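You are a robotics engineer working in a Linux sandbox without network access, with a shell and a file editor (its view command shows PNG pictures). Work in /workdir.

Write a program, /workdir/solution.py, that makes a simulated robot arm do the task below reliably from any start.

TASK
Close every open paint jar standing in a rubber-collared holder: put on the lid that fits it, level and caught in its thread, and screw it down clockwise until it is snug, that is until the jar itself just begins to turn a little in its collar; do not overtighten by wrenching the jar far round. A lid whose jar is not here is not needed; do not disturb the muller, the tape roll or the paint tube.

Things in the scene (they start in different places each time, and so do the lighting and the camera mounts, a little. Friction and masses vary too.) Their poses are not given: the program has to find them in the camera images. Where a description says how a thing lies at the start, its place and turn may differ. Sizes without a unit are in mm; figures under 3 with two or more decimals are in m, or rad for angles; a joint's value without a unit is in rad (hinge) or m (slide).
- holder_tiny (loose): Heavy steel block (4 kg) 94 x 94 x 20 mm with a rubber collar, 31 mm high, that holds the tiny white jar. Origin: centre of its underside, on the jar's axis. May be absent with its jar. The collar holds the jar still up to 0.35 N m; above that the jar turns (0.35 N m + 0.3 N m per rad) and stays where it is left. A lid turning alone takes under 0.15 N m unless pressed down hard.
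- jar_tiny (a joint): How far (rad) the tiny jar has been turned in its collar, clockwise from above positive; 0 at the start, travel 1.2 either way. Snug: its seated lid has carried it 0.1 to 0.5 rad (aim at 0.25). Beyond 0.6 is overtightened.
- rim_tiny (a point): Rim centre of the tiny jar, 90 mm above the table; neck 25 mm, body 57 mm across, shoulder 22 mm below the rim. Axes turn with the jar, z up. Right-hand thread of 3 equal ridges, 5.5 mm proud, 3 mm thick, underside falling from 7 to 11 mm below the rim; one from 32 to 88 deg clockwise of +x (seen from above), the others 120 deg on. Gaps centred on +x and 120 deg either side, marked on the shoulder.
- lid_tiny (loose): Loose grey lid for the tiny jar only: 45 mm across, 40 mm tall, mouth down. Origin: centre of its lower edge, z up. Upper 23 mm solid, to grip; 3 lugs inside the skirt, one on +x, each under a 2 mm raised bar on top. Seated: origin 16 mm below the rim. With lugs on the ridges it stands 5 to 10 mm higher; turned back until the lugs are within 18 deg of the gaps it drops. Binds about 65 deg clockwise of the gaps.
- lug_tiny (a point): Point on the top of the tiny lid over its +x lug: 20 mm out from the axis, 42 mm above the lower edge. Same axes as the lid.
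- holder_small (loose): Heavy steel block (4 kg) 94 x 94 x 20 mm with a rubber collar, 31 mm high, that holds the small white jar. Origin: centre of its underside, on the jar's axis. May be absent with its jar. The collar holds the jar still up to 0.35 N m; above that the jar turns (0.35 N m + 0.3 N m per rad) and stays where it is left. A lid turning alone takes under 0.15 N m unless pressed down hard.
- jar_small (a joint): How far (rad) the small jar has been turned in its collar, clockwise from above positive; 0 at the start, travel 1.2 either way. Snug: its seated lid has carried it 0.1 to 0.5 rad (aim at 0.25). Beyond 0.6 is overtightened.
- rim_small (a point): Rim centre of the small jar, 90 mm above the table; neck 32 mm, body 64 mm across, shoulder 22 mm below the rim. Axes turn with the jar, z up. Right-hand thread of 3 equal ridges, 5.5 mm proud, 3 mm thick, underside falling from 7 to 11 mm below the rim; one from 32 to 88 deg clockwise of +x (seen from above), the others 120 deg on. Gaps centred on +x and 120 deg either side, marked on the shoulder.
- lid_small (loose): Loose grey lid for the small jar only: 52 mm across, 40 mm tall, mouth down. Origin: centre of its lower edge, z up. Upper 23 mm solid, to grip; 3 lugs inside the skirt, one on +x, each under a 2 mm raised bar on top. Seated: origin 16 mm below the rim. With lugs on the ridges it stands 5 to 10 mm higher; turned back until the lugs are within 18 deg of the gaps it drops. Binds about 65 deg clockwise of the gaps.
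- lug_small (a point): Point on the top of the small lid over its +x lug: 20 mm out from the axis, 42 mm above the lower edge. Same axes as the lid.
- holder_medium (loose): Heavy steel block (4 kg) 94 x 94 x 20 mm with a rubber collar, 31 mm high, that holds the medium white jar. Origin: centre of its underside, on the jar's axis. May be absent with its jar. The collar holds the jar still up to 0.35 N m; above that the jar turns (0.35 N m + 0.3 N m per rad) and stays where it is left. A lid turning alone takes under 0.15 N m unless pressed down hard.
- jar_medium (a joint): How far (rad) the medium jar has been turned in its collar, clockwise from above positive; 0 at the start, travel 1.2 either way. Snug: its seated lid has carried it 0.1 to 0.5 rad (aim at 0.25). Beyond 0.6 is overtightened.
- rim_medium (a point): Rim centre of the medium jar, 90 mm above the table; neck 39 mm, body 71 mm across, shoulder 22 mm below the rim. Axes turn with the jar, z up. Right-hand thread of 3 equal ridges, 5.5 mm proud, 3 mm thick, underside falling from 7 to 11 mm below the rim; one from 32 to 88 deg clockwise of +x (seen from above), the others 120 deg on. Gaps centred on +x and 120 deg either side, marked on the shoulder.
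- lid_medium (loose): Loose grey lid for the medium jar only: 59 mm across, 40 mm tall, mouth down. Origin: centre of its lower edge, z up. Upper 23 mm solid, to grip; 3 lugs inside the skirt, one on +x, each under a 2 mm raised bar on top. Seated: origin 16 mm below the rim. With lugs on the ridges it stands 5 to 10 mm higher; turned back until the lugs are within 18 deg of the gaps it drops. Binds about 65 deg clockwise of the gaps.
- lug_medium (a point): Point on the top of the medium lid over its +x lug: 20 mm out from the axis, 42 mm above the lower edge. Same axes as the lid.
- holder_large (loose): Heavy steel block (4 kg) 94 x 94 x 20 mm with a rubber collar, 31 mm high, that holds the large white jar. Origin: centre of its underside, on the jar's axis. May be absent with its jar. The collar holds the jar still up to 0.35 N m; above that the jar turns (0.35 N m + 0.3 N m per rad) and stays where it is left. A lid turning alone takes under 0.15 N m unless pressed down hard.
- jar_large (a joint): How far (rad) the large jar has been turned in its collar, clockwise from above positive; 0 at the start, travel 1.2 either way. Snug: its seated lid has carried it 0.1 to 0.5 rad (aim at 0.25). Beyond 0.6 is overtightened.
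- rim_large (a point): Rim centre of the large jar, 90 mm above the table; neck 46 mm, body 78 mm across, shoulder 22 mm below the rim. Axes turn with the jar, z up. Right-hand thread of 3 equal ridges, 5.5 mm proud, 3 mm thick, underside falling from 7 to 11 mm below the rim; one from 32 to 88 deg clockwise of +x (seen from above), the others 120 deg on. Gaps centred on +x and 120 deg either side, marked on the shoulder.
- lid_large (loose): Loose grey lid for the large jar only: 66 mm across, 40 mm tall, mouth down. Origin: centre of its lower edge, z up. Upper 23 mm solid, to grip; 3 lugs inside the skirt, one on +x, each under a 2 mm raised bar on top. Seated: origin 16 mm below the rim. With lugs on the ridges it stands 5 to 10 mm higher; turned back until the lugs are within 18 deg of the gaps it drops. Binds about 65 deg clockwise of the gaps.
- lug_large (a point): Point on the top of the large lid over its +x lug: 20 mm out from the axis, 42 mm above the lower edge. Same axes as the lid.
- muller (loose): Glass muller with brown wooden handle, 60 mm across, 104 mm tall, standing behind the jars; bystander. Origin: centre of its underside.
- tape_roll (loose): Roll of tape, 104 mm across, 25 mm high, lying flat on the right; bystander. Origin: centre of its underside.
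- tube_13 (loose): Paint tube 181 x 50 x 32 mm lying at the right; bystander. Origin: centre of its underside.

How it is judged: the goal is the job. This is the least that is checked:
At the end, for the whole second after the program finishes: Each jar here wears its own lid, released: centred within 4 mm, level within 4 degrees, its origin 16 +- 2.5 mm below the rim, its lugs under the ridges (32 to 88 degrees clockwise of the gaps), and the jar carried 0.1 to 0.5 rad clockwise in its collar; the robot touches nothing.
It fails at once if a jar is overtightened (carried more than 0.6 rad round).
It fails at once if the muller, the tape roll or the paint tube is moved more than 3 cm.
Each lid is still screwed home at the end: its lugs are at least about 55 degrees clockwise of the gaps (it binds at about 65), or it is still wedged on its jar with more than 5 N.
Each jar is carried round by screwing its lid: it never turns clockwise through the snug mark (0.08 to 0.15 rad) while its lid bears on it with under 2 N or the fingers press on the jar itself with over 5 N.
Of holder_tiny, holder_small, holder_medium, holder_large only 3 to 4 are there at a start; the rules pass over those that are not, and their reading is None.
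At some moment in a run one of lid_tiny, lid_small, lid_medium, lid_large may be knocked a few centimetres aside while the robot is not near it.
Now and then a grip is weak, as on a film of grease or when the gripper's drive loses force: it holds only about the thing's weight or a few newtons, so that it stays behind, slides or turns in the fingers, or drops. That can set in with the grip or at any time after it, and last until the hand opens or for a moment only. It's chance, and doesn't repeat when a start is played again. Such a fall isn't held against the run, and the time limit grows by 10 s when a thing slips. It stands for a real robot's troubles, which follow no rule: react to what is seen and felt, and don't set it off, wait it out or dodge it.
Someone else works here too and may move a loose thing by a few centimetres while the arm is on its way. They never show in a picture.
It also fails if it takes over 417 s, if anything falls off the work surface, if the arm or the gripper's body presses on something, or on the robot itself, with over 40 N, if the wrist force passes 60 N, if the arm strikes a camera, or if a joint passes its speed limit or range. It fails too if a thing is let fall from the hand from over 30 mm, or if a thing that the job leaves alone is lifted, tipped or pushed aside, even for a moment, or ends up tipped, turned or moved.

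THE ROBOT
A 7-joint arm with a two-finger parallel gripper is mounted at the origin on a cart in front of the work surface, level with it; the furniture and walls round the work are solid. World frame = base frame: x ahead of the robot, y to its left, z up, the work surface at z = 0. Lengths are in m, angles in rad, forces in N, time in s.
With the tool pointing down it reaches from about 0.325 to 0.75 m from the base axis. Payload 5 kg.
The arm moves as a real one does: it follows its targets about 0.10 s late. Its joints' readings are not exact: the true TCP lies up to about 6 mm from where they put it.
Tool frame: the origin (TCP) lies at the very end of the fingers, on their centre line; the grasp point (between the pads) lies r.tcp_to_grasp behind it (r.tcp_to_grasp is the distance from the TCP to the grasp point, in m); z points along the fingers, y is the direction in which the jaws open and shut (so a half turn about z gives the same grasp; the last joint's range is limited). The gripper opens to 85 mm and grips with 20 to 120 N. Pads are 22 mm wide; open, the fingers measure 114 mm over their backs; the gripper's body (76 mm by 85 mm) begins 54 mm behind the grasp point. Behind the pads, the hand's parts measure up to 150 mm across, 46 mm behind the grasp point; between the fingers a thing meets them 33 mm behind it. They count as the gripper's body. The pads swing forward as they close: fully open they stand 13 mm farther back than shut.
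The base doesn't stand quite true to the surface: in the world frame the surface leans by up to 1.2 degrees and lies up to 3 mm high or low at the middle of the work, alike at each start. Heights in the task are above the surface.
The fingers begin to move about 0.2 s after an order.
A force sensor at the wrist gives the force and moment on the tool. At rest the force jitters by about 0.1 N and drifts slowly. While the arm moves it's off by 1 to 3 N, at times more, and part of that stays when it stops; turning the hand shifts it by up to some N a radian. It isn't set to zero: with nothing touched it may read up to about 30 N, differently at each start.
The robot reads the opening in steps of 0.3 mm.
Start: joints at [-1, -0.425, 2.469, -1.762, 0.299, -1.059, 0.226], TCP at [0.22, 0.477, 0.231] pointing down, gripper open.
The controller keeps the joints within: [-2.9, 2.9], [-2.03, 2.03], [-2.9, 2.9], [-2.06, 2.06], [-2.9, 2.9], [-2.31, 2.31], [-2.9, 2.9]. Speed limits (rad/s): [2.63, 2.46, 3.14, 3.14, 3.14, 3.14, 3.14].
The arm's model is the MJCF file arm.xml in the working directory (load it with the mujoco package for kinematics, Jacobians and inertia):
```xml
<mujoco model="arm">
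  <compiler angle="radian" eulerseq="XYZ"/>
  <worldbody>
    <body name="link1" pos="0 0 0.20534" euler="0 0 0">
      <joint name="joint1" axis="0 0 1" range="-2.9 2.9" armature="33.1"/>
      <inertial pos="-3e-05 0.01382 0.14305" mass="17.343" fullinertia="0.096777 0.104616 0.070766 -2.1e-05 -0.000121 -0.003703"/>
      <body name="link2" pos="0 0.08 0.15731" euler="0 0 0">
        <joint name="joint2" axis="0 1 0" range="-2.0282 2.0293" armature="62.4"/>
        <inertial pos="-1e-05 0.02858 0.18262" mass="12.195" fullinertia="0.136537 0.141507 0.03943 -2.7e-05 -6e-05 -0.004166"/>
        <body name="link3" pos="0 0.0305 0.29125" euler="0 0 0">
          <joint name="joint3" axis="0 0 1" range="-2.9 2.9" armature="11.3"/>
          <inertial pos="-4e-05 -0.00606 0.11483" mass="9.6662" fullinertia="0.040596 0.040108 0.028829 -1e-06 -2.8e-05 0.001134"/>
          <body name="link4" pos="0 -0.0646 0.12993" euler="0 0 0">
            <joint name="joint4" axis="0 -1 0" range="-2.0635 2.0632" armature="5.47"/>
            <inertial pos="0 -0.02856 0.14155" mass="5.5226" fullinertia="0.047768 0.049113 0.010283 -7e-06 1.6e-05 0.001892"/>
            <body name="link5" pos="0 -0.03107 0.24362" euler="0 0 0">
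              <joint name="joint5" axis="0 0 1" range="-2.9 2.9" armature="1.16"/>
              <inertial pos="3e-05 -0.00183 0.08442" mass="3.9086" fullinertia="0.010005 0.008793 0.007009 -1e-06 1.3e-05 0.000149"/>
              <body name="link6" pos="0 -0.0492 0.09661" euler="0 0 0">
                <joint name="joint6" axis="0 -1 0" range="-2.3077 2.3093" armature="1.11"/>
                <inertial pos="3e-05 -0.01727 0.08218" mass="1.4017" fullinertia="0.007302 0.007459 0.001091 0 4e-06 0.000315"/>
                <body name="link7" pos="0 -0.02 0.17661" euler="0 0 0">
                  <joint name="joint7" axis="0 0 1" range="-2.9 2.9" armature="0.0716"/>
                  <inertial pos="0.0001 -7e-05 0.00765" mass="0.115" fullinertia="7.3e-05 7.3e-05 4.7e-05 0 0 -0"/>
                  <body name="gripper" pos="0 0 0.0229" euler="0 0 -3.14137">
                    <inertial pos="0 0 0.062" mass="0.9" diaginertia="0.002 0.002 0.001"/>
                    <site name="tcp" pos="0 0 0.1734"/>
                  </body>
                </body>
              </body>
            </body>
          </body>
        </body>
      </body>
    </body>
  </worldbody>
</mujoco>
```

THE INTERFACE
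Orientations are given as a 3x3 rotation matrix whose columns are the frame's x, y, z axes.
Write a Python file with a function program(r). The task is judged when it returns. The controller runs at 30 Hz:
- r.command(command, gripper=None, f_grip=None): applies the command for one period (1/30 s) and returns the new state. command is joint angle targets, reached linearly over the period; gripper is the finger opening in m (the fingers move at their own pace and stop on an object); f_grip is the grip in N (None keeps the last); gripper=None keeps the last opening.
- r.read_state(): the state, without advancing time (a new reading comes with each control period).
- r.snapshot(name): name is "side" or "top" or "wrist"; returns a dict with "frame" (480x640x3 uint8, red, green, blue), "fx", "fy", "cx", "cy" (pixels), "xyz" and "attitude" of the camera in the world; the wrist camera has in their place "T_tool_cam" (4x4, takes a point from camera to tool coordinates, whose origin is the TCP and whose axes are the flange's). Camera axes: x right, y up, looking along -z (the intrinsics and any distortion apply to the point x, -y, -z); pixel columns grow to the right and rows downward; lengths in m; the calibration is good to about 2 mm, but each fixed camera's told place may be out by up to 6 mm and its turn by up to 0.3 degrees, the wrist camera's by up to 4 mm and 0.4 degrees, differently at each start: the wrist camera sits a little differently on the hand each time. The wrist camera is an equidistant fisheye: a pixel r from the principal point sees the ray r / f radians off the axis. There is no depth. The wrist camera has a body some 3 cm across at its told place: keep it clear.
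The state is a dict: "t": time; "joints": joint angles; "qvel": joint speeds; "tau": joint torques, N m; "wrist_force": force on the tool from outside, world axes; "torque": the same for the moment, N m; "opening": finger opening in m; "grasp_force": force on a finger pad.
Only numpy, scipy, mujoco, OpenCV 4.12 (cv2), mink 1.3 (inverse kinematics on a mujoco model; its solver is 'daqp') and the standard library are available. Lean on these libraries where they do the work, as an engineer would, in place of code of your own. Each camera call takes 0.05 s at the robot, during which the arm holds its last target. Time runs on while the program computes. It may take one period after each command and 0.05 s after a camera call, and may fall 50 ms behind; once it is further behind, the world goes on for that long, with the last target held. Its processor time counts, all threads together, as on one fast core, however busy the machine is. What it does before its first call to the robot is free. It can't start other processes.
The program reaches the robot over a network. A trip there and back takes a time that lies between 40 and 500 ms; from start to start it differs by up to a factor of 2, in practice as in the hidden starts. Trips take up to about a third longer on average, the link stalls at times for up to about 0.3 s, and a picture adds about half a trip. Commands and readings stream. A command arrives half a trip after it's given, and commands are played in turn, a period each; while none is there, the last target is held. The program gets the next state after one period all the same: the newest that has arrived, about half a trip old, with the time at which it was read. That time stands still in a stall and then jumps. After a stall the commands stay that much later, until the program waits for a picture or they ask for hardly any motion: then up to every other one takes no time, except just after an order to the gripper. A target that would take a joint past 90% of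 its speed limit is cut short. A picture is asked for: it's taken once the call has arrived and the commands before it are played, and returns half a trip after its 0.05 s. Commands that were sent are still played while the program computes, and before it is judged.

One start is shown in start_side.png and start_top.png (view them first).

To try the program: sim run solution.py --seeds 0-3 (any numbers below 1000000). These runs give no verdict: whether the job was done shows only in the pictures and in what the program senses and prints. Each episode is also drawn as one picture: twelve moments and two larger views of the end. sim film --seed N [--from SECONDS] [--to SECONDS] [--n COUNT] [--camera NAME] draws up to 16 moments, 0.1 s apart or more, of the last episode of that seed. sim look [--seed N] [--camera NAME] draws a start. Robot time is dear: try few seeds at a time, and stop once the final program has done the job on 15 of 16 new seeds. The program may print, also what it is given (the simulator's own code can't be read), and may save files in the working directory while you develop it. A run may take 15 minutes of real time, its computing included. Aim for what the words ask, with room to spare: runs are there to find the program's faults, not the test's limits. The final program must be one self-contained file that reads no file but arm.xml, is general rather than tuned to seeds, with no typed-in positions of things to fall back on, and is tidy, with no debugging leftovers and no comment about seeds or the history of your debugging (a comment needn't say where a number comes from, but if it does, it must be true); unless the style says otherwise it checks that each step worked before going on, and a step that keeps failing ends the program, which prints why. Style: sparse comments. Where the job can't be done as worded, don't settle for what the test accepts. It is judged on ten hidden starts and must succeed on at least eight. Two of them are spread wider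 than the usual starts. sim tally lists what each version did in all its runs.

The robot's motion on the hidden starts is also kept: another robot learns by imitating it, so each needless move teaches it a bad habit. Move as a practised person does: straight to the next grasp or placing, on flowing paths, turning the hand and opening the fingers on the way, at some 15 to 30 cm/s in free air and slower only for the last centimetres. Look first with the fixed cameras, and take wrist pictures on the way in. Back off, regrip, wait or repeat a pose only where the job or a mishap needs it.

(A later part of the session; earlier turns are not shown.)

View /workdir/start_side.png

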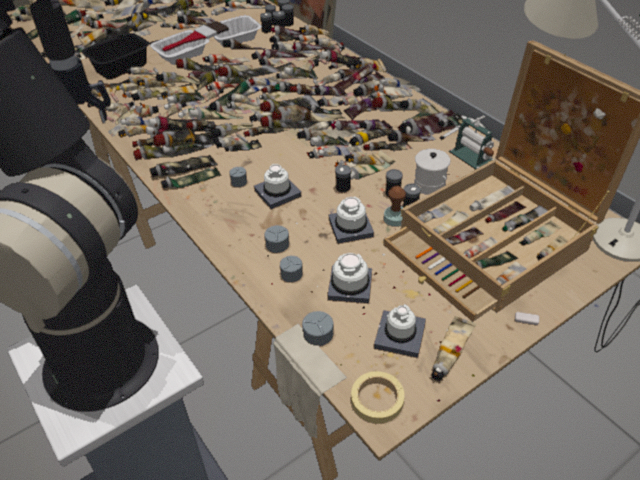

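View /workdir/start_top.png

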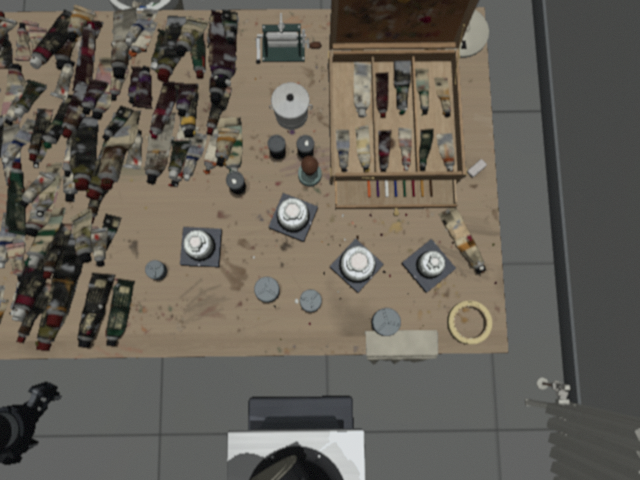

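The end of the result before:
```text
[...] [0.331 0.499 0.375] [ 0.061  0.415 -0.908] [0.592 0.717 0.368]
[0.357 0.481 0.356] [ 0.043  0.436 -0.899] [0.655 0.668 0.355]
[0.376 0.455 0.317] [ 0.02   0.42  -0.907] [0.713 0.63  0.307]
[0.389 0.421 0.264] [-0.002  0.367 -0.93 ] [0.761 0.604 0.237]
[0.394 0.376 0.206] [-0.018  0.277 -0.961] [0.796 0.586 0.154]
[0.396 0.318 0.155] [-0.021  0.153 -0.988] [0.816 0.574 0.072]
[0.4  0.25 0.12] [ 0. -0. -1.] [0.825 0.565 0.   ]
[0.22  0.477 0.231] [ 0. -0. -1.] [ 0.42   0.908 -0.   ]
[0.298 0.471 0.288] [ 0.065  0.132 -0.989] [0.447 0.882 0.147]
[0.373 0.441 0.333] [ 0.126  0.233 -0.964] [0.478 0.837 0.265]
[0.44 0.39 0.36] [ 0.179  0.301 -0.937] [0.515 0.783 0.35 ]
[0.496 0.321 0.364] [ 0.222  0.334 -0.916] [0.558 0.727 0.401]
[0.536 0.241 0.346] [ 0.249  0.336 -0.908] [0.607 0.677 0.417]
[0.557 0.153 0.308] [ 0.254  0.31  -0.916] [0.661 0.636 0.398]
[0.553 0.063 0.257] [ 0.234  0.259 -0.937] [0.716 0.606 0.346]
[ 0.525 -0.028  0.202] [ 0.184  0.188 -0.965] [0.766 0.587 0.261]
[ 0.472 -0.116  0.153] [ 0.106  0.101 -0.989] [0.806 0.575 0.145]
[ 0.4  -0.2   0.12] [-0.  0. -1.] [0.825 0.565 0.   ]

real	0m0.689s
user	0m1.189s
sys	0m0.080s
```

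```bash
cd /workdir; cat > p1.py <<'E'
import numpy as np, pickle, time, os, mujoco, mink
np.set_printoptions(precision=3,suppress=True,linewidth=150)
m=mujoco.MjModel.from_xml_path('arm.xml')
c=mink.Configuration(m);ft=mink.FrameTask('tcp','site',1,1)
pt=mink.PostureTask(m,[0,0,.01,0,0,0,0]);pt.set_target(np.zeros(7))
def R(y): return np.array([[np.cos(y),np.sin(y),0],[np.sin(y),-np.cos(y),0],[0,0,-1]])
def ik(p,q,n=3):
    c.update(q)
    ft.set_target(mink.SE3.from_rotation_and_translation(mink.SO3.from_matrix(R(p[3])),np.array(p[:3])))
    for i in range(n): c.integrate_inplace(mink.solve_ik(c,[ft,pt],1,'daqp',1e-5),1)
    return c.q.copy()
mj=lambda s:s**3*(10-15*s+6*s*s)
def program(r):
    s=r.read_state();q0=s['joints'];pics=[];log=[]
    S={}
    def cmd(q,g=None,f=None):
        s=r.command(q,g,f);log.append((q,s));S['q']=q;return s
    def go(p,T,g=None,f=None):
        p=np.array(p,float)
        for k in np.linspace(0,1,int(T*30))[1:]: s=cmd(ik(S['p']+(p-S['p'])*mj(k),S['q']),g,f)
        S['p']=p;return s
    def snap(n='wrist'):
        a=r.snapshot(n);pics.append((a,r.read_state(),S['q'],len(log)))
    p=np.array([.476,.23,.13,0]);q1=ik(p,np.array([.4,.5,0,-1.6,0,-1,0]),30)
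    for k in np.linspace(0,1,80): cmd(q0+(q1-q0)*mj(k))
    S['p']=p;snap();snap()
    go([.476,.23,.13,-1.5],1.2);snap()
    go([.55,.318,.15,0],1.2);snap()
    go([.49,.129,.15,0],1.2);snap()
    go([.6,-.021,.15,0],1.2);snap()
    go([.48,-.187,.15,0],1.2);snap()
    go([.412,-.159,.13,0],1.2);snap()
    go([.468,-.004,.13,0],1.2);snap()
    go([.468,-.004,.07,0],1);snap()
    go([.468,-.004,.013,0],1);snap()
    go([.468,-.004,.013,0],1.5,0.0,40);snap()
    go([.468,-.004,.13,0],1);snap()
    go([.60,-.021,.13,0],1);snap()
    go([.63,-.021,.13,0],1);snap()
    go([.66,-.021,.13,0],1);snap()
    go([.66,-.021,.13,-1.4],2);snap();snap('side');snap('top')
    go([.66,-.021,.13,0],2)
    go([.468,-.004,.13,0],1);go([.468,-.004,.015,0],1.5);go([.468,-.004,.015,0],1,.085);snap()
    pickle.dump((pics,log),open('d/p1.pkl','wb'))
E
sim run p1.py --seeds 0; python -c "
import cv2,numpy as np,pickle
P,L=pickle.load(open('d/p1.pkl','rb'))
I=[p[0]['frame'][...,::-1] for p in P]
cv2.imwrite('m.png',np.vstack([np.hstack(I[i:i+3]) for i in (1,4,7)]))
cv2.imwrite('m2.png',np.vstack([np.hstack(I[i:i+3]) for i in (10,13,16)]))"
```

View /workdir/m.png

View /workdir/m2.png

```text
seed 0: ran (37.28 s)
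  peaks (forces smoothed over 0.04 s; joint_speed as a share of its limit): {'wrist_N': 27.36, 'joint_speed': 0.74}
seed 0 drawn, picture: /workdir/pics/film_2_0.png
1 run
```

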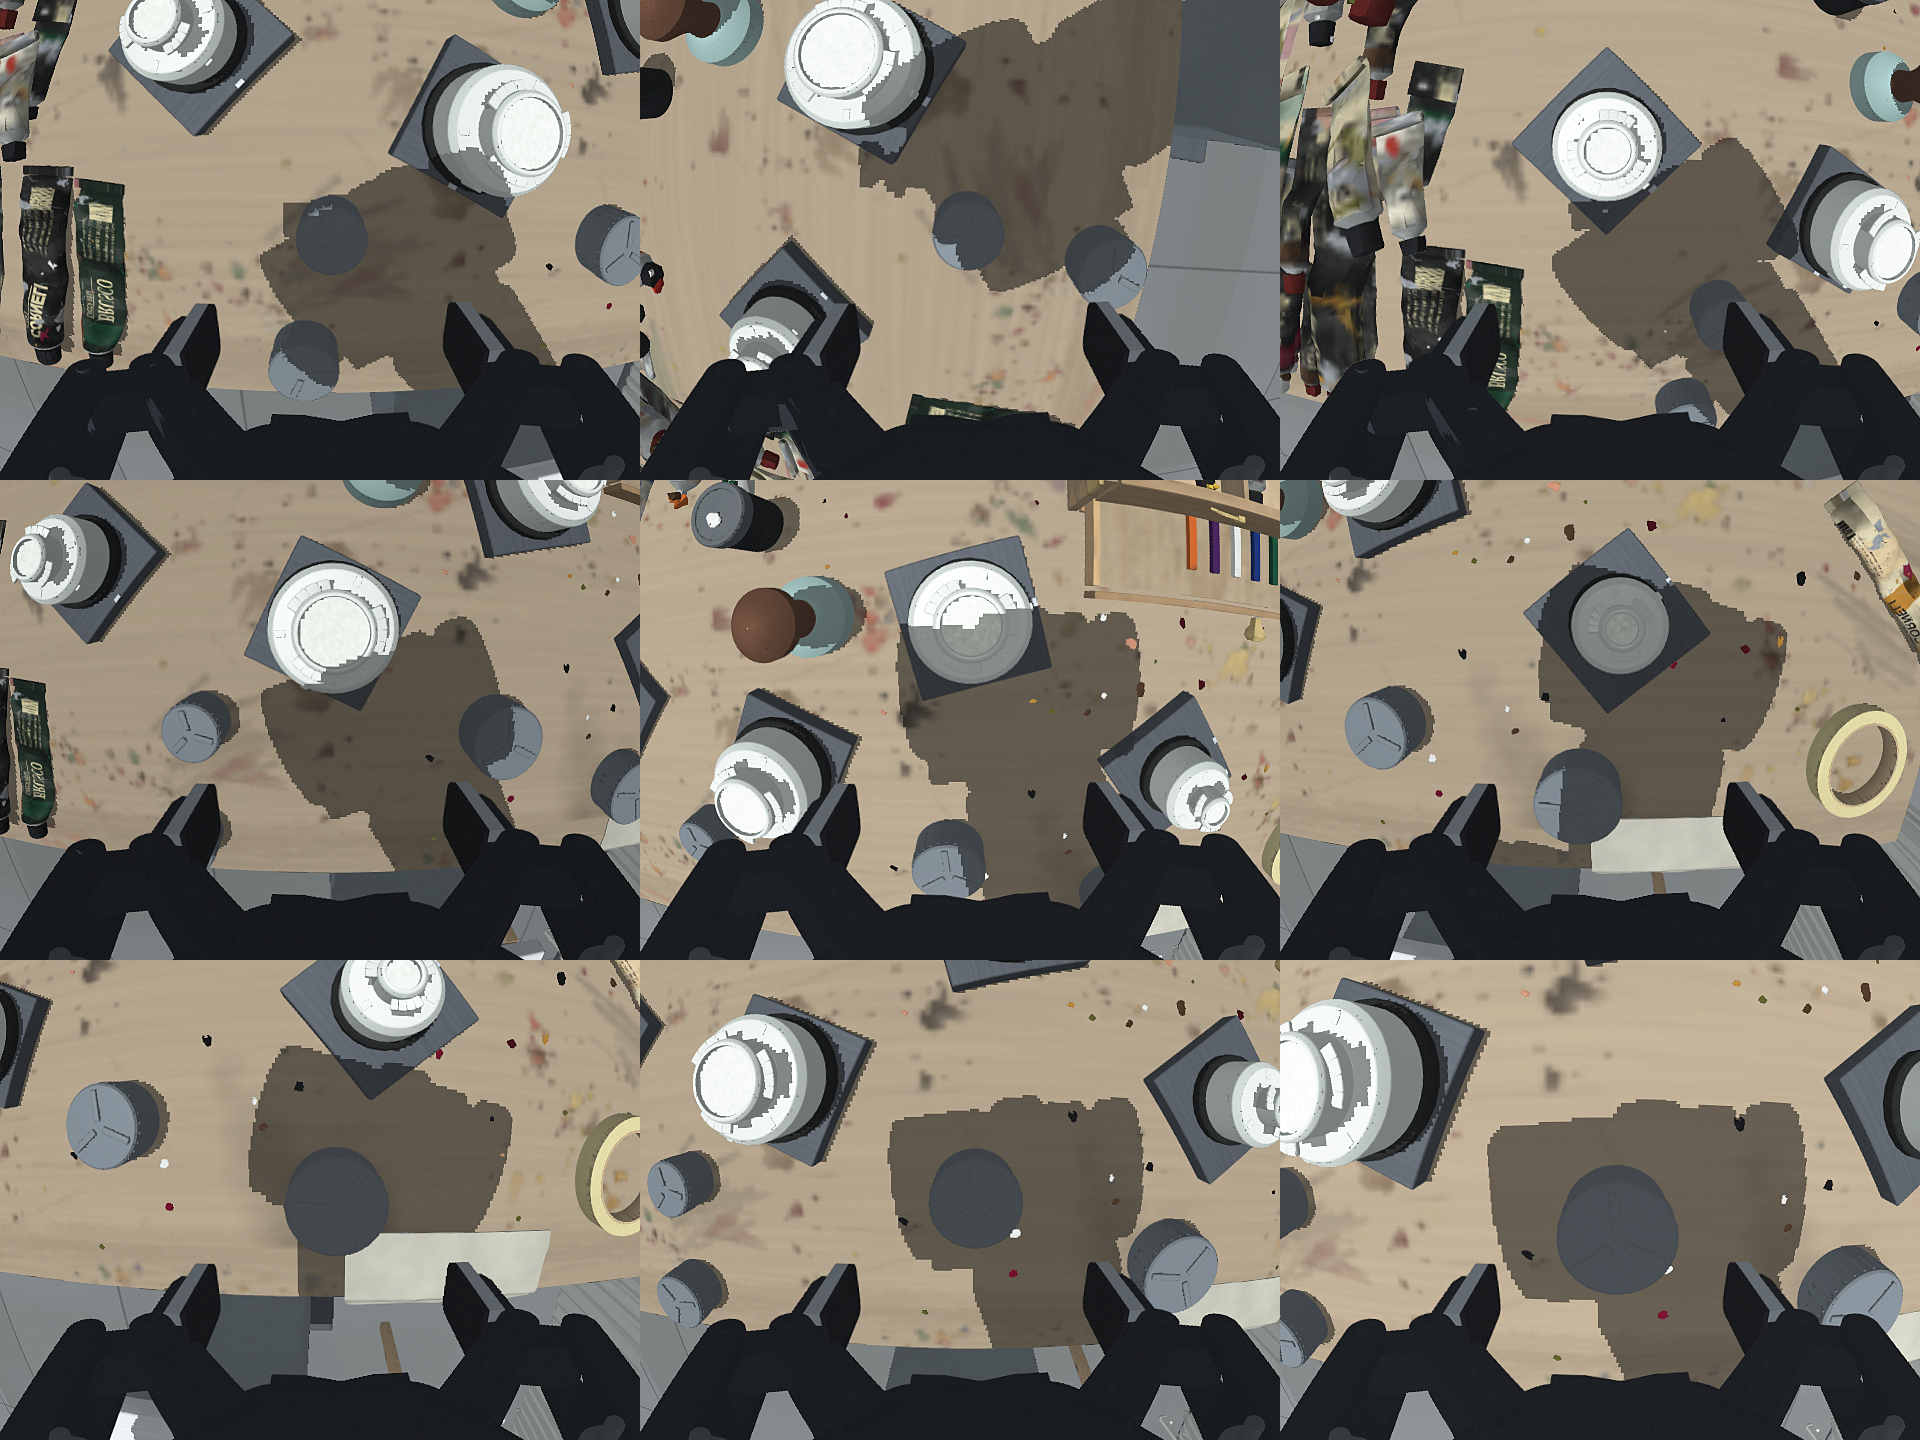

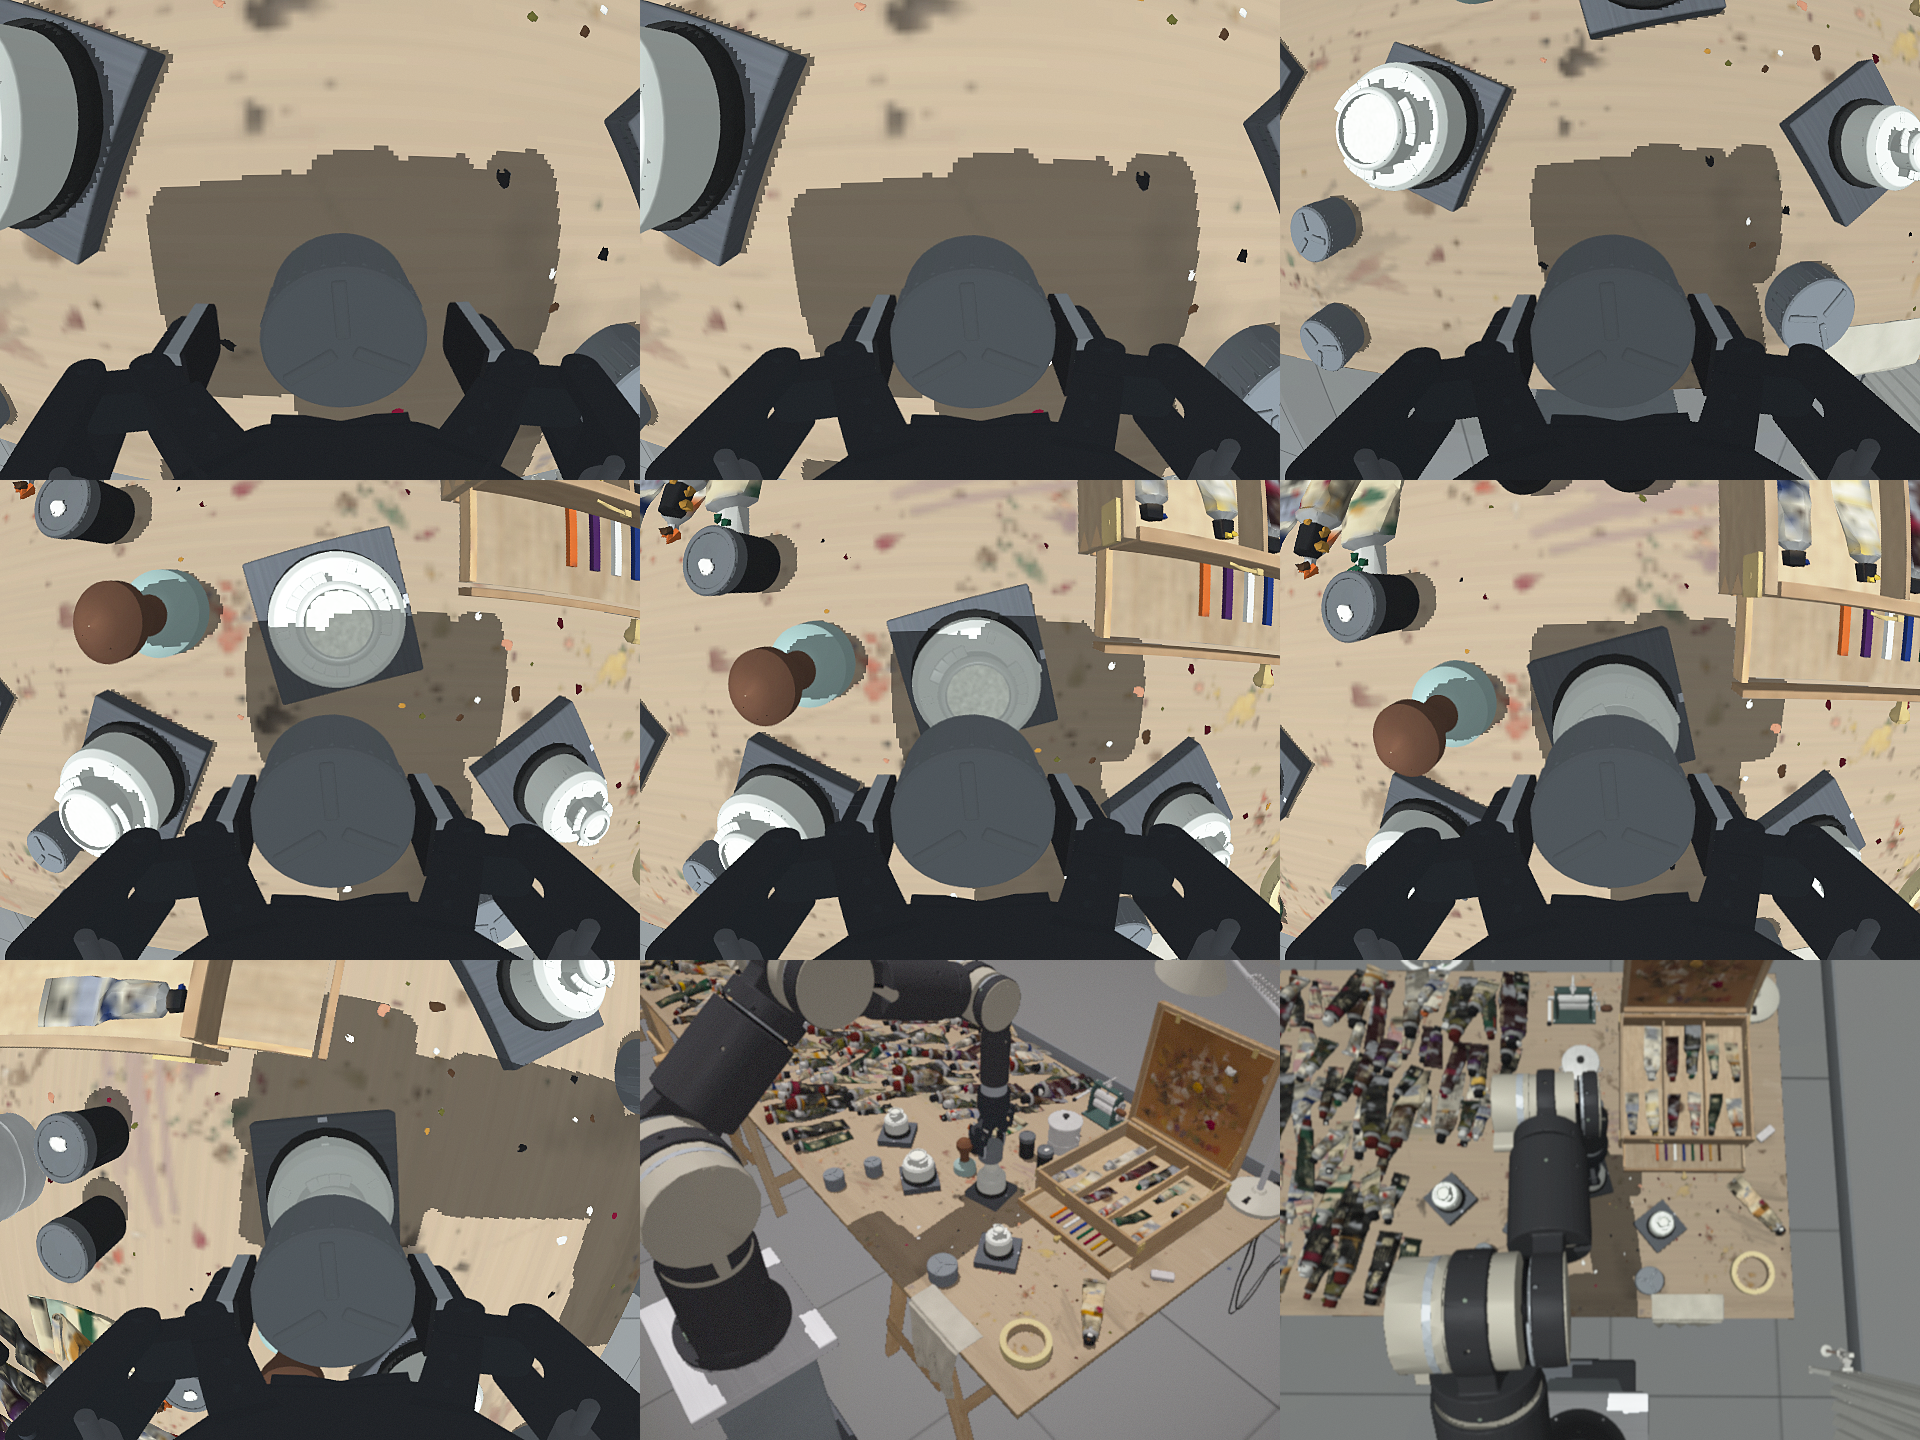

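```bash
cd /workdir; cat > a1.py <<'E'
import cv2,numpy as np,pickle,mujoco
np.set_printoptions(precision=3,suppress=True,linewidth=170)
P,L=pickle.load(open('d/p1.pkl','rb'))
m=mujoco.MjModel.from_xml_path('arm.xml');d=mujoco.MjData(m)
def fk(q):
    d.qpos[:]=q;mujoco.mj_kinematics(m,d);return d.site_xpos[0].copy()
I=[p[0]['frame'][...,::-1] for p in P]
def z(i,u,v,lo,hi,h=100):
    a=I[i][v-h:v+h,u-h:u+h].astype(float);return cv2.resize(np.clip((a-lo)/(hi-lo)*255,0,255).astype('u1'),(600,600),interpolation=cv2.INTER_CUBIC)
cv2.imwrite('m.png',np.vstack([np.hstack([z(1,330,235,50,110,60),z(8,335,235,50,110,60),z(13,333,325,50,110)]),np.hstack([z(13,335,140,0,255),z(6,335,140,30,170),z(3,327,145,100,255)])]))
for a,s,q,n in P: print(n,s['t'],(fk(s['joints'])-fk(q))*1e3,s['qvel'],s['opening'],s['grasp_force'])
for i,(q,s) in enumerate(L):
    if i%8==0: print(i,s['t'],fk(q),fk(s['joints']),s['wrist_force'],s['torque'],round(s['opening'],4),round(s['grasp_force'],1))
E
python a1.py
```

View /workdir/m.png

```text
80 3.0583 [ 0.485 -0.232  0.819] [-0.001  0.    -0.    -0.    -0.     0.001 -0.   ] 0.085398 0.0
80 3.525 [ 0.003  0.098 -0.007] [0.003 0.001 0.001 0.    0.001 0.001 0.   ] 0.085398 0.0
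115 5.225 [ 0.004  0.001 -0.012] [ 0.001  0.     0.001 -0.001 -0.    -0.     0.009] 0.085398 0.0
150 6.95 [0.194 0.438 0.976] [-0.    -0.022 -0.     0.005 -0.    -0.004 -0.004] 0.085398 0.0
185 8.5917 [-0.098 -0.174 -0.802] [ 0.012  0.013  0.001  0.    -0.     0.002 -0.002] 0.085398 0.0
220 10.2917 [0.111 0.362 0.81 ] [ 0.027 -0.046 -0.     0.003  0.001 -0.002 -0.   ] 0.085398 0.0
255 11.8833 [-0.054  0.126 -0.293] [ 0.015  0.009  0.001 -0.    -0.001  0.003 -0.009] 0.085398 0.0
290 13.6167 [ 0.06  -0.076 -0.288] [-0.     0.009  0.    -0.001 -0.     0.002  0.   ] 0.085398 0.0
325 15.2667 [-0.205 -0.474 -0.096] [-0.022 -0.008  0.001  0.002  0.    -0.002  0.002] 0.085398 0.0
354 16.6417 [-0.38  -0.051 -0.468] [ 0.001 -0.02   0.    -0.001  0.     0.006  0.   ] 0.085398 0.0
383 18.2083 [ 0.575 -0.031  0.783] [-0.001 -0.018 -0.001 -0.     0.     0.002  0.   ] 0.085398 0.0
427 20.1333 [0.075 0.031 0.113] [ 0.001  0.     0.    -0.    -0.001  0.    -0.001] 0.057925000000000004 36.92541003227234
456 21.5833 [-0.582 -0.019 -0.802] [ 0.     0.066  0.     0.     0.001 -0.005 -0.   ] 0.057594000000000006 42.770928740501404
485 23.2083 [0.384 0.047 2.849] [-0.    -0.083 -0.     0.012 -0.    -0.003 -0.001] 0.057594000000000006 42.7867466211319
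514 24.8167 [0.262 0.118 0.657] [-0.     0.014  0.001 -0.    -0.001 -0.    -0.   ] 0.057594000000000006 42.78983116149902
543 26.4333 [0.289 0.024 0.842] [ 0.    -0.001 -0.    -0.    -0.001 -0.     0.   ] 0.057594000000000006 42.79129922389984
602 29.0667 [-0.014  0.069 -0.037] [ 0.001  0.     0.     0.     0.001 -0.001  0.001] 0.057594000000000006 42.75718688964844
602 29.55 [ 0.02  -0.014  0.007] [ 0.001  0.    -0.002  0.    -0.     0.001 -0.   ] 0.057594000000000006 42.75901436805725
602 29.9917 [ 0.013 -0.059  0.024] [-0.     0.001  0.     0.     0.     0.     0.   ] 0.057594000000000006 42.75898218154907
763 35.8583 [-0.056 -0.095  0.004] [ 0.     0.    -0.001  0.001  0.    -0.    -0.001] 0.085067 0.0
0 0.0 [0.22  0.476 0.231] [0.22  0.476 0.231] [ 2.395  4.254 -7.103] [ 0.1   -0.135 -0.048] 0.0854 0.0
8 0.175 [0.223 0.48  0.237] [0.22  0.476 0.231] [ 2.425  4.319 -7.134] [ 0.1   -0.133 -0.041] 0.0854 0.0
16 0.4167 [0.24  0.496 0.273] [0.221 0.476 0.232] [ 1.954  4.109 -7.326] [ 0.097 -0.129 -0.049] 0.0854 0.0
24 0.6833 [0.275 0.515 0.34 ] [0.231 0.485 0.25 ] [ 0.682  4.841 -7.641] [ 0.059 -0.088 -0.041] 0.0854 0.0
32 0.9417 [0.333 0.511 0.398] [0.255 0.505 0.302] [ 1.917  3.27  -7.679] [-0.05  -0.088 -0.056] 0.0854 0.0
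40 1.2 [0.402 0.473 0.382] [0.298 0.516 0.369] [ 3.491  5.729 -6.647] [-0.178 -0.049 -0.059] 0.0854 0.0
48 1.5 [0.45  0.411 0.29 ] [0.372 0.493 0.401] [ 3.534  5.42  -5.216] [-0.305 -0.055 -0.078] 0.0854 0.0
56 1.75 [0.467 0.333 0.195] [0.43  0.446 0.342] [ 3.719  4.863 -6.492] [-0.364 -0.095 -0.104] 0.0854 0.0
64 2.0083 [0.473 0.266 0.146] [0.46  0.376 0.24 ] [ 4.73   2.621 -7.135] [-0.29  -0.119 -0.081] 0.0854 0.0
72 2.2667 [0.476 0.234 0.132] [0.468 0.301 0.165] [ 3.505  3.564 -6.937] [-0.159 -0.113 -0.055] 0.0854 0.0
80 3.5583 [0.476 0.23  0.13 ] [0.476 0.23  0.13 ] [ 3.584  2.902 -7.143] [ 0.029 -0.105 -0.025] 0.0854 0.0
88 3.85 [0.476 0.23  0.13 ] [0.476 0.23  0.13 ] [ 3.521  2.982 -7.199] [ 0.027 -0.104 -0.02 ] 0.0854 0.0
96 4.125 [0.476 0.23  0.13 ] [0.476 0.23  0.13 ] [ 3.94   2.096 -7.347] [ 0.016 -0.117 -0.029] 0.0854 0.0
104 4.3333 [0.476 0.23  0.13 ] [0.476 0.23  0.13 ] [ 3.198  2.37  -7.344] [ 0.018 -0.084 -0.012] 0.0854 0.0
112 4.65 [0.476 0.23  0.13 ] [0.476 0.23  0.13 ] [ 3.878  0.937 -7.712] [ 0.008 -0.044  0.001] 0.0854 0.0
120 5.4083 [0.479 0.233 0.131] [0.476 0.23  0.13 ] [ 2.289  0.474 -7.116] [ 0.022 -0.014  0.007] 0.0854 0.0
128 5.675 [0.499 0.258 0.136] [0.477 0.231 0.13 ] [ 2.754  0.186 -6.977] [ 0.004 -0.011  0.004] 0.0854 0.0
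136 5.9083 [0.53  0.294 0.145] [0.487 0.242 0.135] [ 3.417  0.028 -6.28 ] [ 0.016 -0.034  0.011] 0.0854 0.0
144 6.2167 [0.548 0.316 0.15 ] [0.517 0.277 0.143] [ 3.308 -0.732 -6.396] [-0.001 -0.079 -0.013] 0.0854 0.0
152 7.05 [0.55  0.317 0.15 ] [0.55  0.319 0.152] [ 3.583  2.846 -7.265] [ 0.027 -0.101 -0.025] 0.0854 0.0
160 7.325 [0.539 0.284 0.15 ] [0.55  0.318 0.15 ] [ 3.969  3.078 -7.522] [ 0.03  -0.105 -0.028] 0.0854 0.0
168 7.525 [0.515 0.208 0.15 ] [0.546 0.31  0.146] [ 4.403  4.297 -7.443] [ 0.088 -0.142 -0.03 ] 0.0854 0.0
176 7.85 [0.495 0.145 0.15 ] [0.523 0.239 0.149] [ 4.752  3.441 -6.765] [ 0.048 -0.132 -0.035] 0.0854 0.0
184 8.0917 [0.49  0.129 0.15 ] [0.504 0.169 0.153] [ 3.331  2.963 -6.523] [-0.004 -0.098 -0.028] 0.0854 0.0
192 8.8667 [0.499 0.117 0.15 ] [0.49  0.129 0.149] [ 3.639  2.99  -7.477] [ 0.031 -0.113 -0.03 ] 0.0854 0.0
200 9.1333 [0.536 0.066 0.15 ] [0.492 0.127 0.15 ] [ 3.54   3.098 -6.93 ] [ 0.052 -0.087 -0.019] 0.0854 0.0
208 9.3833 [0.58  0.006 0.15 ] [0.514 0.1   0.152] [ 3.234  3.151 -6.82 ] [ 0.062 -0.076 -0.03 ] 0.0854 0.0
216 9.6667 [ 0.599 -0.02   0.15 ] [0.56  0.033 0.15 ] [ 5.124  0.907 -5.516] [-0.057 -0.174 -0.027] 0.0854 0.0
224 10.4583 [ 0.597 -0.025  0.15 ] [ 0.601 -0.02   0.152] [ 3.826  2.954 -7.087] [ 0.023 -0.106 -0.033] 0.0854 0.0
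232 10.7083 [ 0.568 -0.066  0.15 ] [ 0.6  -0.02  0.15] [ 3.897  2.781 -7.083] [ 0.024 -0.112 -0.029] 0.0854 0.0
240 10.9917 [ 0.518 -0.134  0.15 ] [ 0.585 -0.037  0.147] [ 4.226  3.51  -7.819] [ 0.074 -0.153 -0.028] 0.0854 0.0
248 11.2667 [ 0.485 -0.181  0.15 ] [ 0.541 -0.101  0.151] [ 3.16  3.   -6.47] [ 0.033 -0.096 -0.021] 0.0854 0.0
256 11.9667 [ 0.48  -0.187  0.15 ] [ 0.48  -0.186  0.149] [ 4.266  3.063 -7.591] [ 0.031 -0.125 -0.033] 0.0854 0.0
264 12.2833 [ 0.47  -0.183  0.147] [ 0.48  -0.186  0.149] [ 4.036  2.975 -7.522] [ 0.026 -0.117 -0.031] 0.0854 0.0
272 12.55 [ 0.444 -0.172  0.139] [ 0.477 -0.186  0.148] [ 4.268  3.344 -6.669] [ 0.024 -0.136 -0.028] 0.0854 0.0
280 12.8333 [ 0.42  -0.162  0.132] [ 0.457 -0.179  0.143] [ 3.459  2.8   -6.627] [ 0.018 -0.129 -0.034] 0.0854 0.0
288 13.1 [ 0.412 -0.159  0.13 ] [ 0.43  -0.167  0.136] [ 3.948  3.729 -7.564] [ 0.039 -0.096 -0.032] 0.0854 0.0
296 13.85 [ 0.415 -0.15   0.13 ] [ 0.412 -0.159  0.129] [ 3.641  2.928 -7.249] [ 0.03  -0.107 -0.031] 0.0854 0.0
304 14.1 [ 0.433 -0.102  0.13 ] [ 0.412 -0.158  0.13 ] [ 3.281  2.86  -6.651] [ 0.006 -0.089 -0.024] 0.0854 0.0
312 14.375 [ 0.455 -0.039  0.13 ] [ 0.421 -0.133  0.13 ] [ 3.608  1.265 -6.832] [-0.019 -0.08  -0.029] 0.0854 0.0
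320 14.65 [ 0.467 -0.006  0.13 ] [ 0.445 -0.068  0.131] [ 3.509  2.615 -6.974] [ 0.037 -0.116 -0.032] 0.0854 0.0
328 15.3833 [ 0.468 -0.004  0.129] [ 0.468 -0.005  0.13 ] [ 3.633  2.62  -7.194] [ 0.022 -0.107 -0.03 ] 0.0854 0.0
336 15.675 [ 0.468 -0.004  0.11 ] [ 0.468 -0.005  0.13 ] [ 4.184  2.617 -7.208] [ 0.016 -0.116 -0.029] 0.0854 0.0
344 15.925 [ 0.468 -0.004  0.081] [ 0.469 -0.004  0.122] [ 4.215  3.477 -7.608] [ 0.043 -0.106 -0.026] 0.0854 0.0
352 16.2083 [ 0.468 -0.004  0.07 ] [ 0.467 -0.004  0.091] [ 3.849  2.212 -7.642] [ 0.03  -0.103 -0.029] 0.0854 0.0
360 16.9417 [ 0.468 -0.004  0.065] [ 0.469 -0.004  0.071] [ 3.709  3.    -7.519] [ 0.022 -0.104 -0.032] 0.0854 0.0
368 17.2167 [ 0.468 -0.004  0.04 ] [ 0.469 -0.004  0.07 ] [ 3.818  2.937 -7.356] [ 0.028 -0.108 -0.028] 0.0854 0.0
376 17.4417 [ 0.468 -0.004  0.017] [ 0.469 -0.004  0.059] [ 3.536  2.225 -7.685] [ 0.004 -0.104 -0.028] 0.0854 0.0
384 18.275 [ 0.468 -0.004  0.013] [ 0.469 -0.004  0.014] [ 3.754  2.789 -7.272] [ 0.02  -0.116 -0.026] 0.0854 0.0
392 18.5417 [ 0.468 -0.004  0.013] [ 0.468 -0.004  0.014] [ 3.864  2.755 -6.904] [ 0.02  -0.119 -0.033] 0.0854 0.0
400 18.8 [ 0.468 -0.004  0.013] [ 0.468 -0.004  0.013] [ 3.733  2.897 -7.474] [ 0.026 -0.106 -0.034] 0.0685 0.0
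408 19.0417 [ 0.468 -0.004  0.013] [ 0.468 -0.004  0.013] [-2.199  2.625 18.909] [-0.033  1.064 -0.052] 0.0579 36.9
416 19.3167 [ 0.468 -0.004  0.013] [ 0.468 -0.004  0.013] [-2.112  2.674 18.914] [-0.035  1.072 -0.048] 0.0579 36.9
424 19.6 [ 0.468 -0.004  0.013] [ 0.468 -0.004  0.013] [-2.062  2.667 19.057] [-0.037  1.063 -0.055] 0.0579 36.9
432 20.3083 [ 0.468 -0.004  0.02 ] [ 0.468 -0.004  0.013] [-2.211  2.836 19.035] [-0.034  1.062 -0.048] 0.0579 36.9
440 20.5833 [ 0.468 -0.004  0.068] [ 0.468 -0.004  0.014] [ 4.234  2.979 -8.509] [ 0.031 -0.131 -0.031] 0.0576 42.8
448 20.8583 [ 0.468 -0.004  0.119] [ 0.465 -0.004  0.044] [ 3.96   2.354 -8.492] [ 0.015 -0.119 -0.032] 0.0576 42.8
456 21.5833 [ 0.468 -0.004  0.13 ] [ 0.467 -0.004  0.129] [ 3.624  3.227 -8.521] [ 0.021 -0.125 -0.03 ] 0.0576 42.8
464 21.9083 [ 0.491 -0.007  0.13 ] [ 0.468 -0.004  0.129] [ 3.94   2.854 -7.453] [ 0.027 -0.119 -0.031] 0.0576 42.8
472 22.1417 [ 0.555 -0.015  0.13 ] [ 0.477 -0.004  0.133] [ 3.687  3.287 -8.124] [ 0.034 -0.061 -0.032] 0.0576 42.8
480 22.425 [ 0.597 -0.021  0.13 ] [ 0.522 -0.011  0.129] [ 6.765  3.157 -7.417] [ 0.016 -0.338 -0.033] 0.0576 42.8
488 23.3333 [ 0.601 -0.021  0.13 ] [ 0.602 -0.021  0.136] [ 3.8    3.256 -7.68 ] [ 0.028 -0.109 -0.026] 0.0576 42.8
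496 23.6 [ 0.61  -0.021  0.13 ] [ 0.6   -0.021  0.129] [ 4.19   2.695 -8.274] [ 0.005 -0.116 -0.033] 0.0576 42.8
504 23.8833 [ 0.625 -0.021  0.13 ] [ 0.604 -0.021  0.132] [ 3.694  2.807 -8.089] [ 0.019 -0.101 -0.028] 0.0576 42.8
512 24.0583 [ 0.63  -0.021  0.13 ] [ 0.612 -0.02   0.131] [ 3.579  3.081 -8.826] [ 0.013 -0.108 -0.029] 0.0576 42.8
520 25.0667 [ 0.633 -0.021  0.13 ] [ 0.63  -0.021  0.13 ] [ 3.542  3.185 -7.901] [ 0.026 -0.099 -0.025] 0.0576 42.8
528 25.3417 [ 0.646 -0.021  0.13 ] [ 0.631 -0.021  0.131] [ 2.901  3.071 -8.065] [ 0.031 -0.087 -0.02 ] 0.0576 42.8
536 25.6 [ 0.658 -0.021  0.13 ] [ 0.639 -0.021  0.13 ] [ 3.913  2.289 -8.316] [ 0.02  -0.105 -0.025] 0.0576 42.8
544 26.4917 [ 0.66  -0.021  0.13 ] [ 0.66  -0.021  0.131] [ 3.635  2.886 -8.142] [ 0.017 -0.105 -0.025] 0.0576 42.8
552 26.7417 [ 0.66  -0.021  0.13 ] [ 0.66  -0.021  0.13 ] [ 3.471  2.662 -8.312] [ 0.011 -0.109 -0.027] 0.0576 42.8
560 26.9167 [ 0.66  -0.021  0.13 ] [ 0.66  -0.021  0.13 ] [ 3.626  2.714 -8.314] [ 0.01  -0.105 -0.021] 0.0576 42.8
568 27.2833 [ 0.66  -0.021  0.13 ] [ 0.66  -0.021  0.13 ] [ 4.038  2.977 -8.25 ] [ 0.021 -0.119 -0.023] 0.0576 42.8
576 27.5833 [ 0.66  -0.021  0.13 ] [ 0.66  -0.021  0.13 ] [ 3.833  2.989 -7.85 ] [ 0.01  -0.1   -0.016] 0.0576 42.7
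584 27.825 [ 0.66  -0.021  0.13 ] [ 0.66  -0.021  0.13 ] [ 3.821  2.161 -7.995] [ 0.007 -0.086 -0.01 ] 0.0576 42.7
592 28.025 [ 0.66  -0.021  0.13 ] [ 0.66  -0.021  0.13 ] [ 4.238  1.741 -7.554] [ 0.005 -0.069 -0.004] 0.0576 42.7
600 28.375 [ 0.66  -0.021  0.13 ] [ 0.66  -0.021  0.13 ] [ 3.634  1.111 -7.656] [ 0.019 -0.041  0.01 ] 0.0576 42.8
608 30.15 [ 0.66  -0.021  0.13 ] [ 0.66  -0.021  0.13 ] [ 2.438  0.815 -7.951] [ 0.026 -0.021  0.012] 0.0576 42.8
616 30.4333 [ 0.66  -0.021  0.13 ] [ 0.66  -0.021  0.13 ] [ 2.504  0.781 -7.934] [ 0.028 -0.021  0.013] 0.0576 42.8
624 30.725 [ 0.66  -0.021  0.13 ] [ 0.66  -0.021  0.13 ] [ 2.207  1.139 -7.92 ] [ 0.026 -0.024  0.008] 0.0576 42.8
632 31.0083 [ 0.66  -0.021  0.13 ] [ 0.66  -0.021  0.13 ] [ 2.973  1.069 -8.188] [ 0.005 -0.045  0.006] 0.0576 42.8
640 31.25 [ 0.66  -0.021  0.13 ] [ 0.66  -0.021  0.13 ] [ 4.058  1.565 -8.892] [ 0.018 -0.053 -0.003] 0.0576 42.8
648 31.55 [ 0.66  -0.021  0.13 ] [ 0.66  -0.021  0.13 ] [ 3.717  1.756 -7.512] [-0.011 -0.068 -0.011] 0.0576 42.8
656 31.8083 [ 0.66  -0.021  0.13 ] [ 0.66  -0.021  0.13 ] [ 4.007  2.365 -7.565] [ 0.01  -0.097 -0.022] 0.0576 42.8
664 32.0833 [ 0.656 -0.021  0.13 ] [ 0.66  -0.021  0.13 ] [ 3.825  2.954 -7.821] [ 0.019 -0.111 -0.023] 0.0576 42.8
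672 32.3167 [ 0.594 -0.015  0.13 ] [ 0.66  -0.021  0.13 ] [ 3.857  2.855 -8.192] [ 0.032 -0.107 -0.027] 0.0576 42.8
680 32.625 [ 0.502 -0.007  0.13 ] [ 0.643 -0.021  0.122] [ 5.37   2.471 -7.695] [ 0.002 -0.227 -0.036] 0.0576 42.8
688 32.8917 [ 0.468 -0.004  0.13 ] [ 0.565 -0.014  0.127] [ 5.166  1.757 -8.662] [ 0.022 -0.134 -0.027] 0.0576 42.8
696 33.1167 [ 0.468 -0.004  0.126] [ 0.495 -0.007  0.135] [ 3.528  3.915 -7.757] [ 0.035 -0.015 -0.032] 0.0576 42.8
704 33.4083 [ 0.468 -0.004  0.105] [ 0.47  -0.004  0.133] [ 4.045  2.809 -7.607] [ 0.022 -0.118 -0.03 ] 0.0576 42.8
712 33.675 [ 0.468 -0.004  0.068] [ 0.467 -0.004  0.119] [ 4.116  2.918 -7.347] [ 0.033 -0.121 -0.031] 0.0576 42.8
720 33.95 [ 0.468 -0.004  0.033] [ 0.469 -0.004  0.092] [ 3.925  2.552 -6.894] [ 0.019 -0.106 -0.026] 0.0576 42.8
728 34.2 [ 0.468 -0.004  0.016] [ 0.467 -0.004  0.054] [ 3.905  2.482 -8.844] [ 0.017 -0.118 -0.03 ] 0.0576 42.8
736 34.3917 [ 0.468 -0.004  0.015] [ 0.466 -0.004  0.03 ] [ 3.125  2.393 -8.744] [ 0.019 -0.12  -0.029] 0.0576 42.8
744 34.7667 [ 0.468 -0.004  0.015] [ 0.468 -0.004  0.016] [ 3.901  3.303 -7.597] [ 0.035 -0.115 -0.026] 0.0576 42.8
752 35.025 [ 0.468 -0.004  0.015] [ 0.469 -0.004  0.016] [ 4.024  3.068 -6.891] [ 0.031 -0.113 -0.03 ] 0.0669 0.0
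760 35.2917 [ 0.468 -0.004  0.015] [ 0.468 -0.004  0.015] [ 3.482  2.965 -6.886] [ 0.025 -0.103 -0.026] 0.0851 0.0
```

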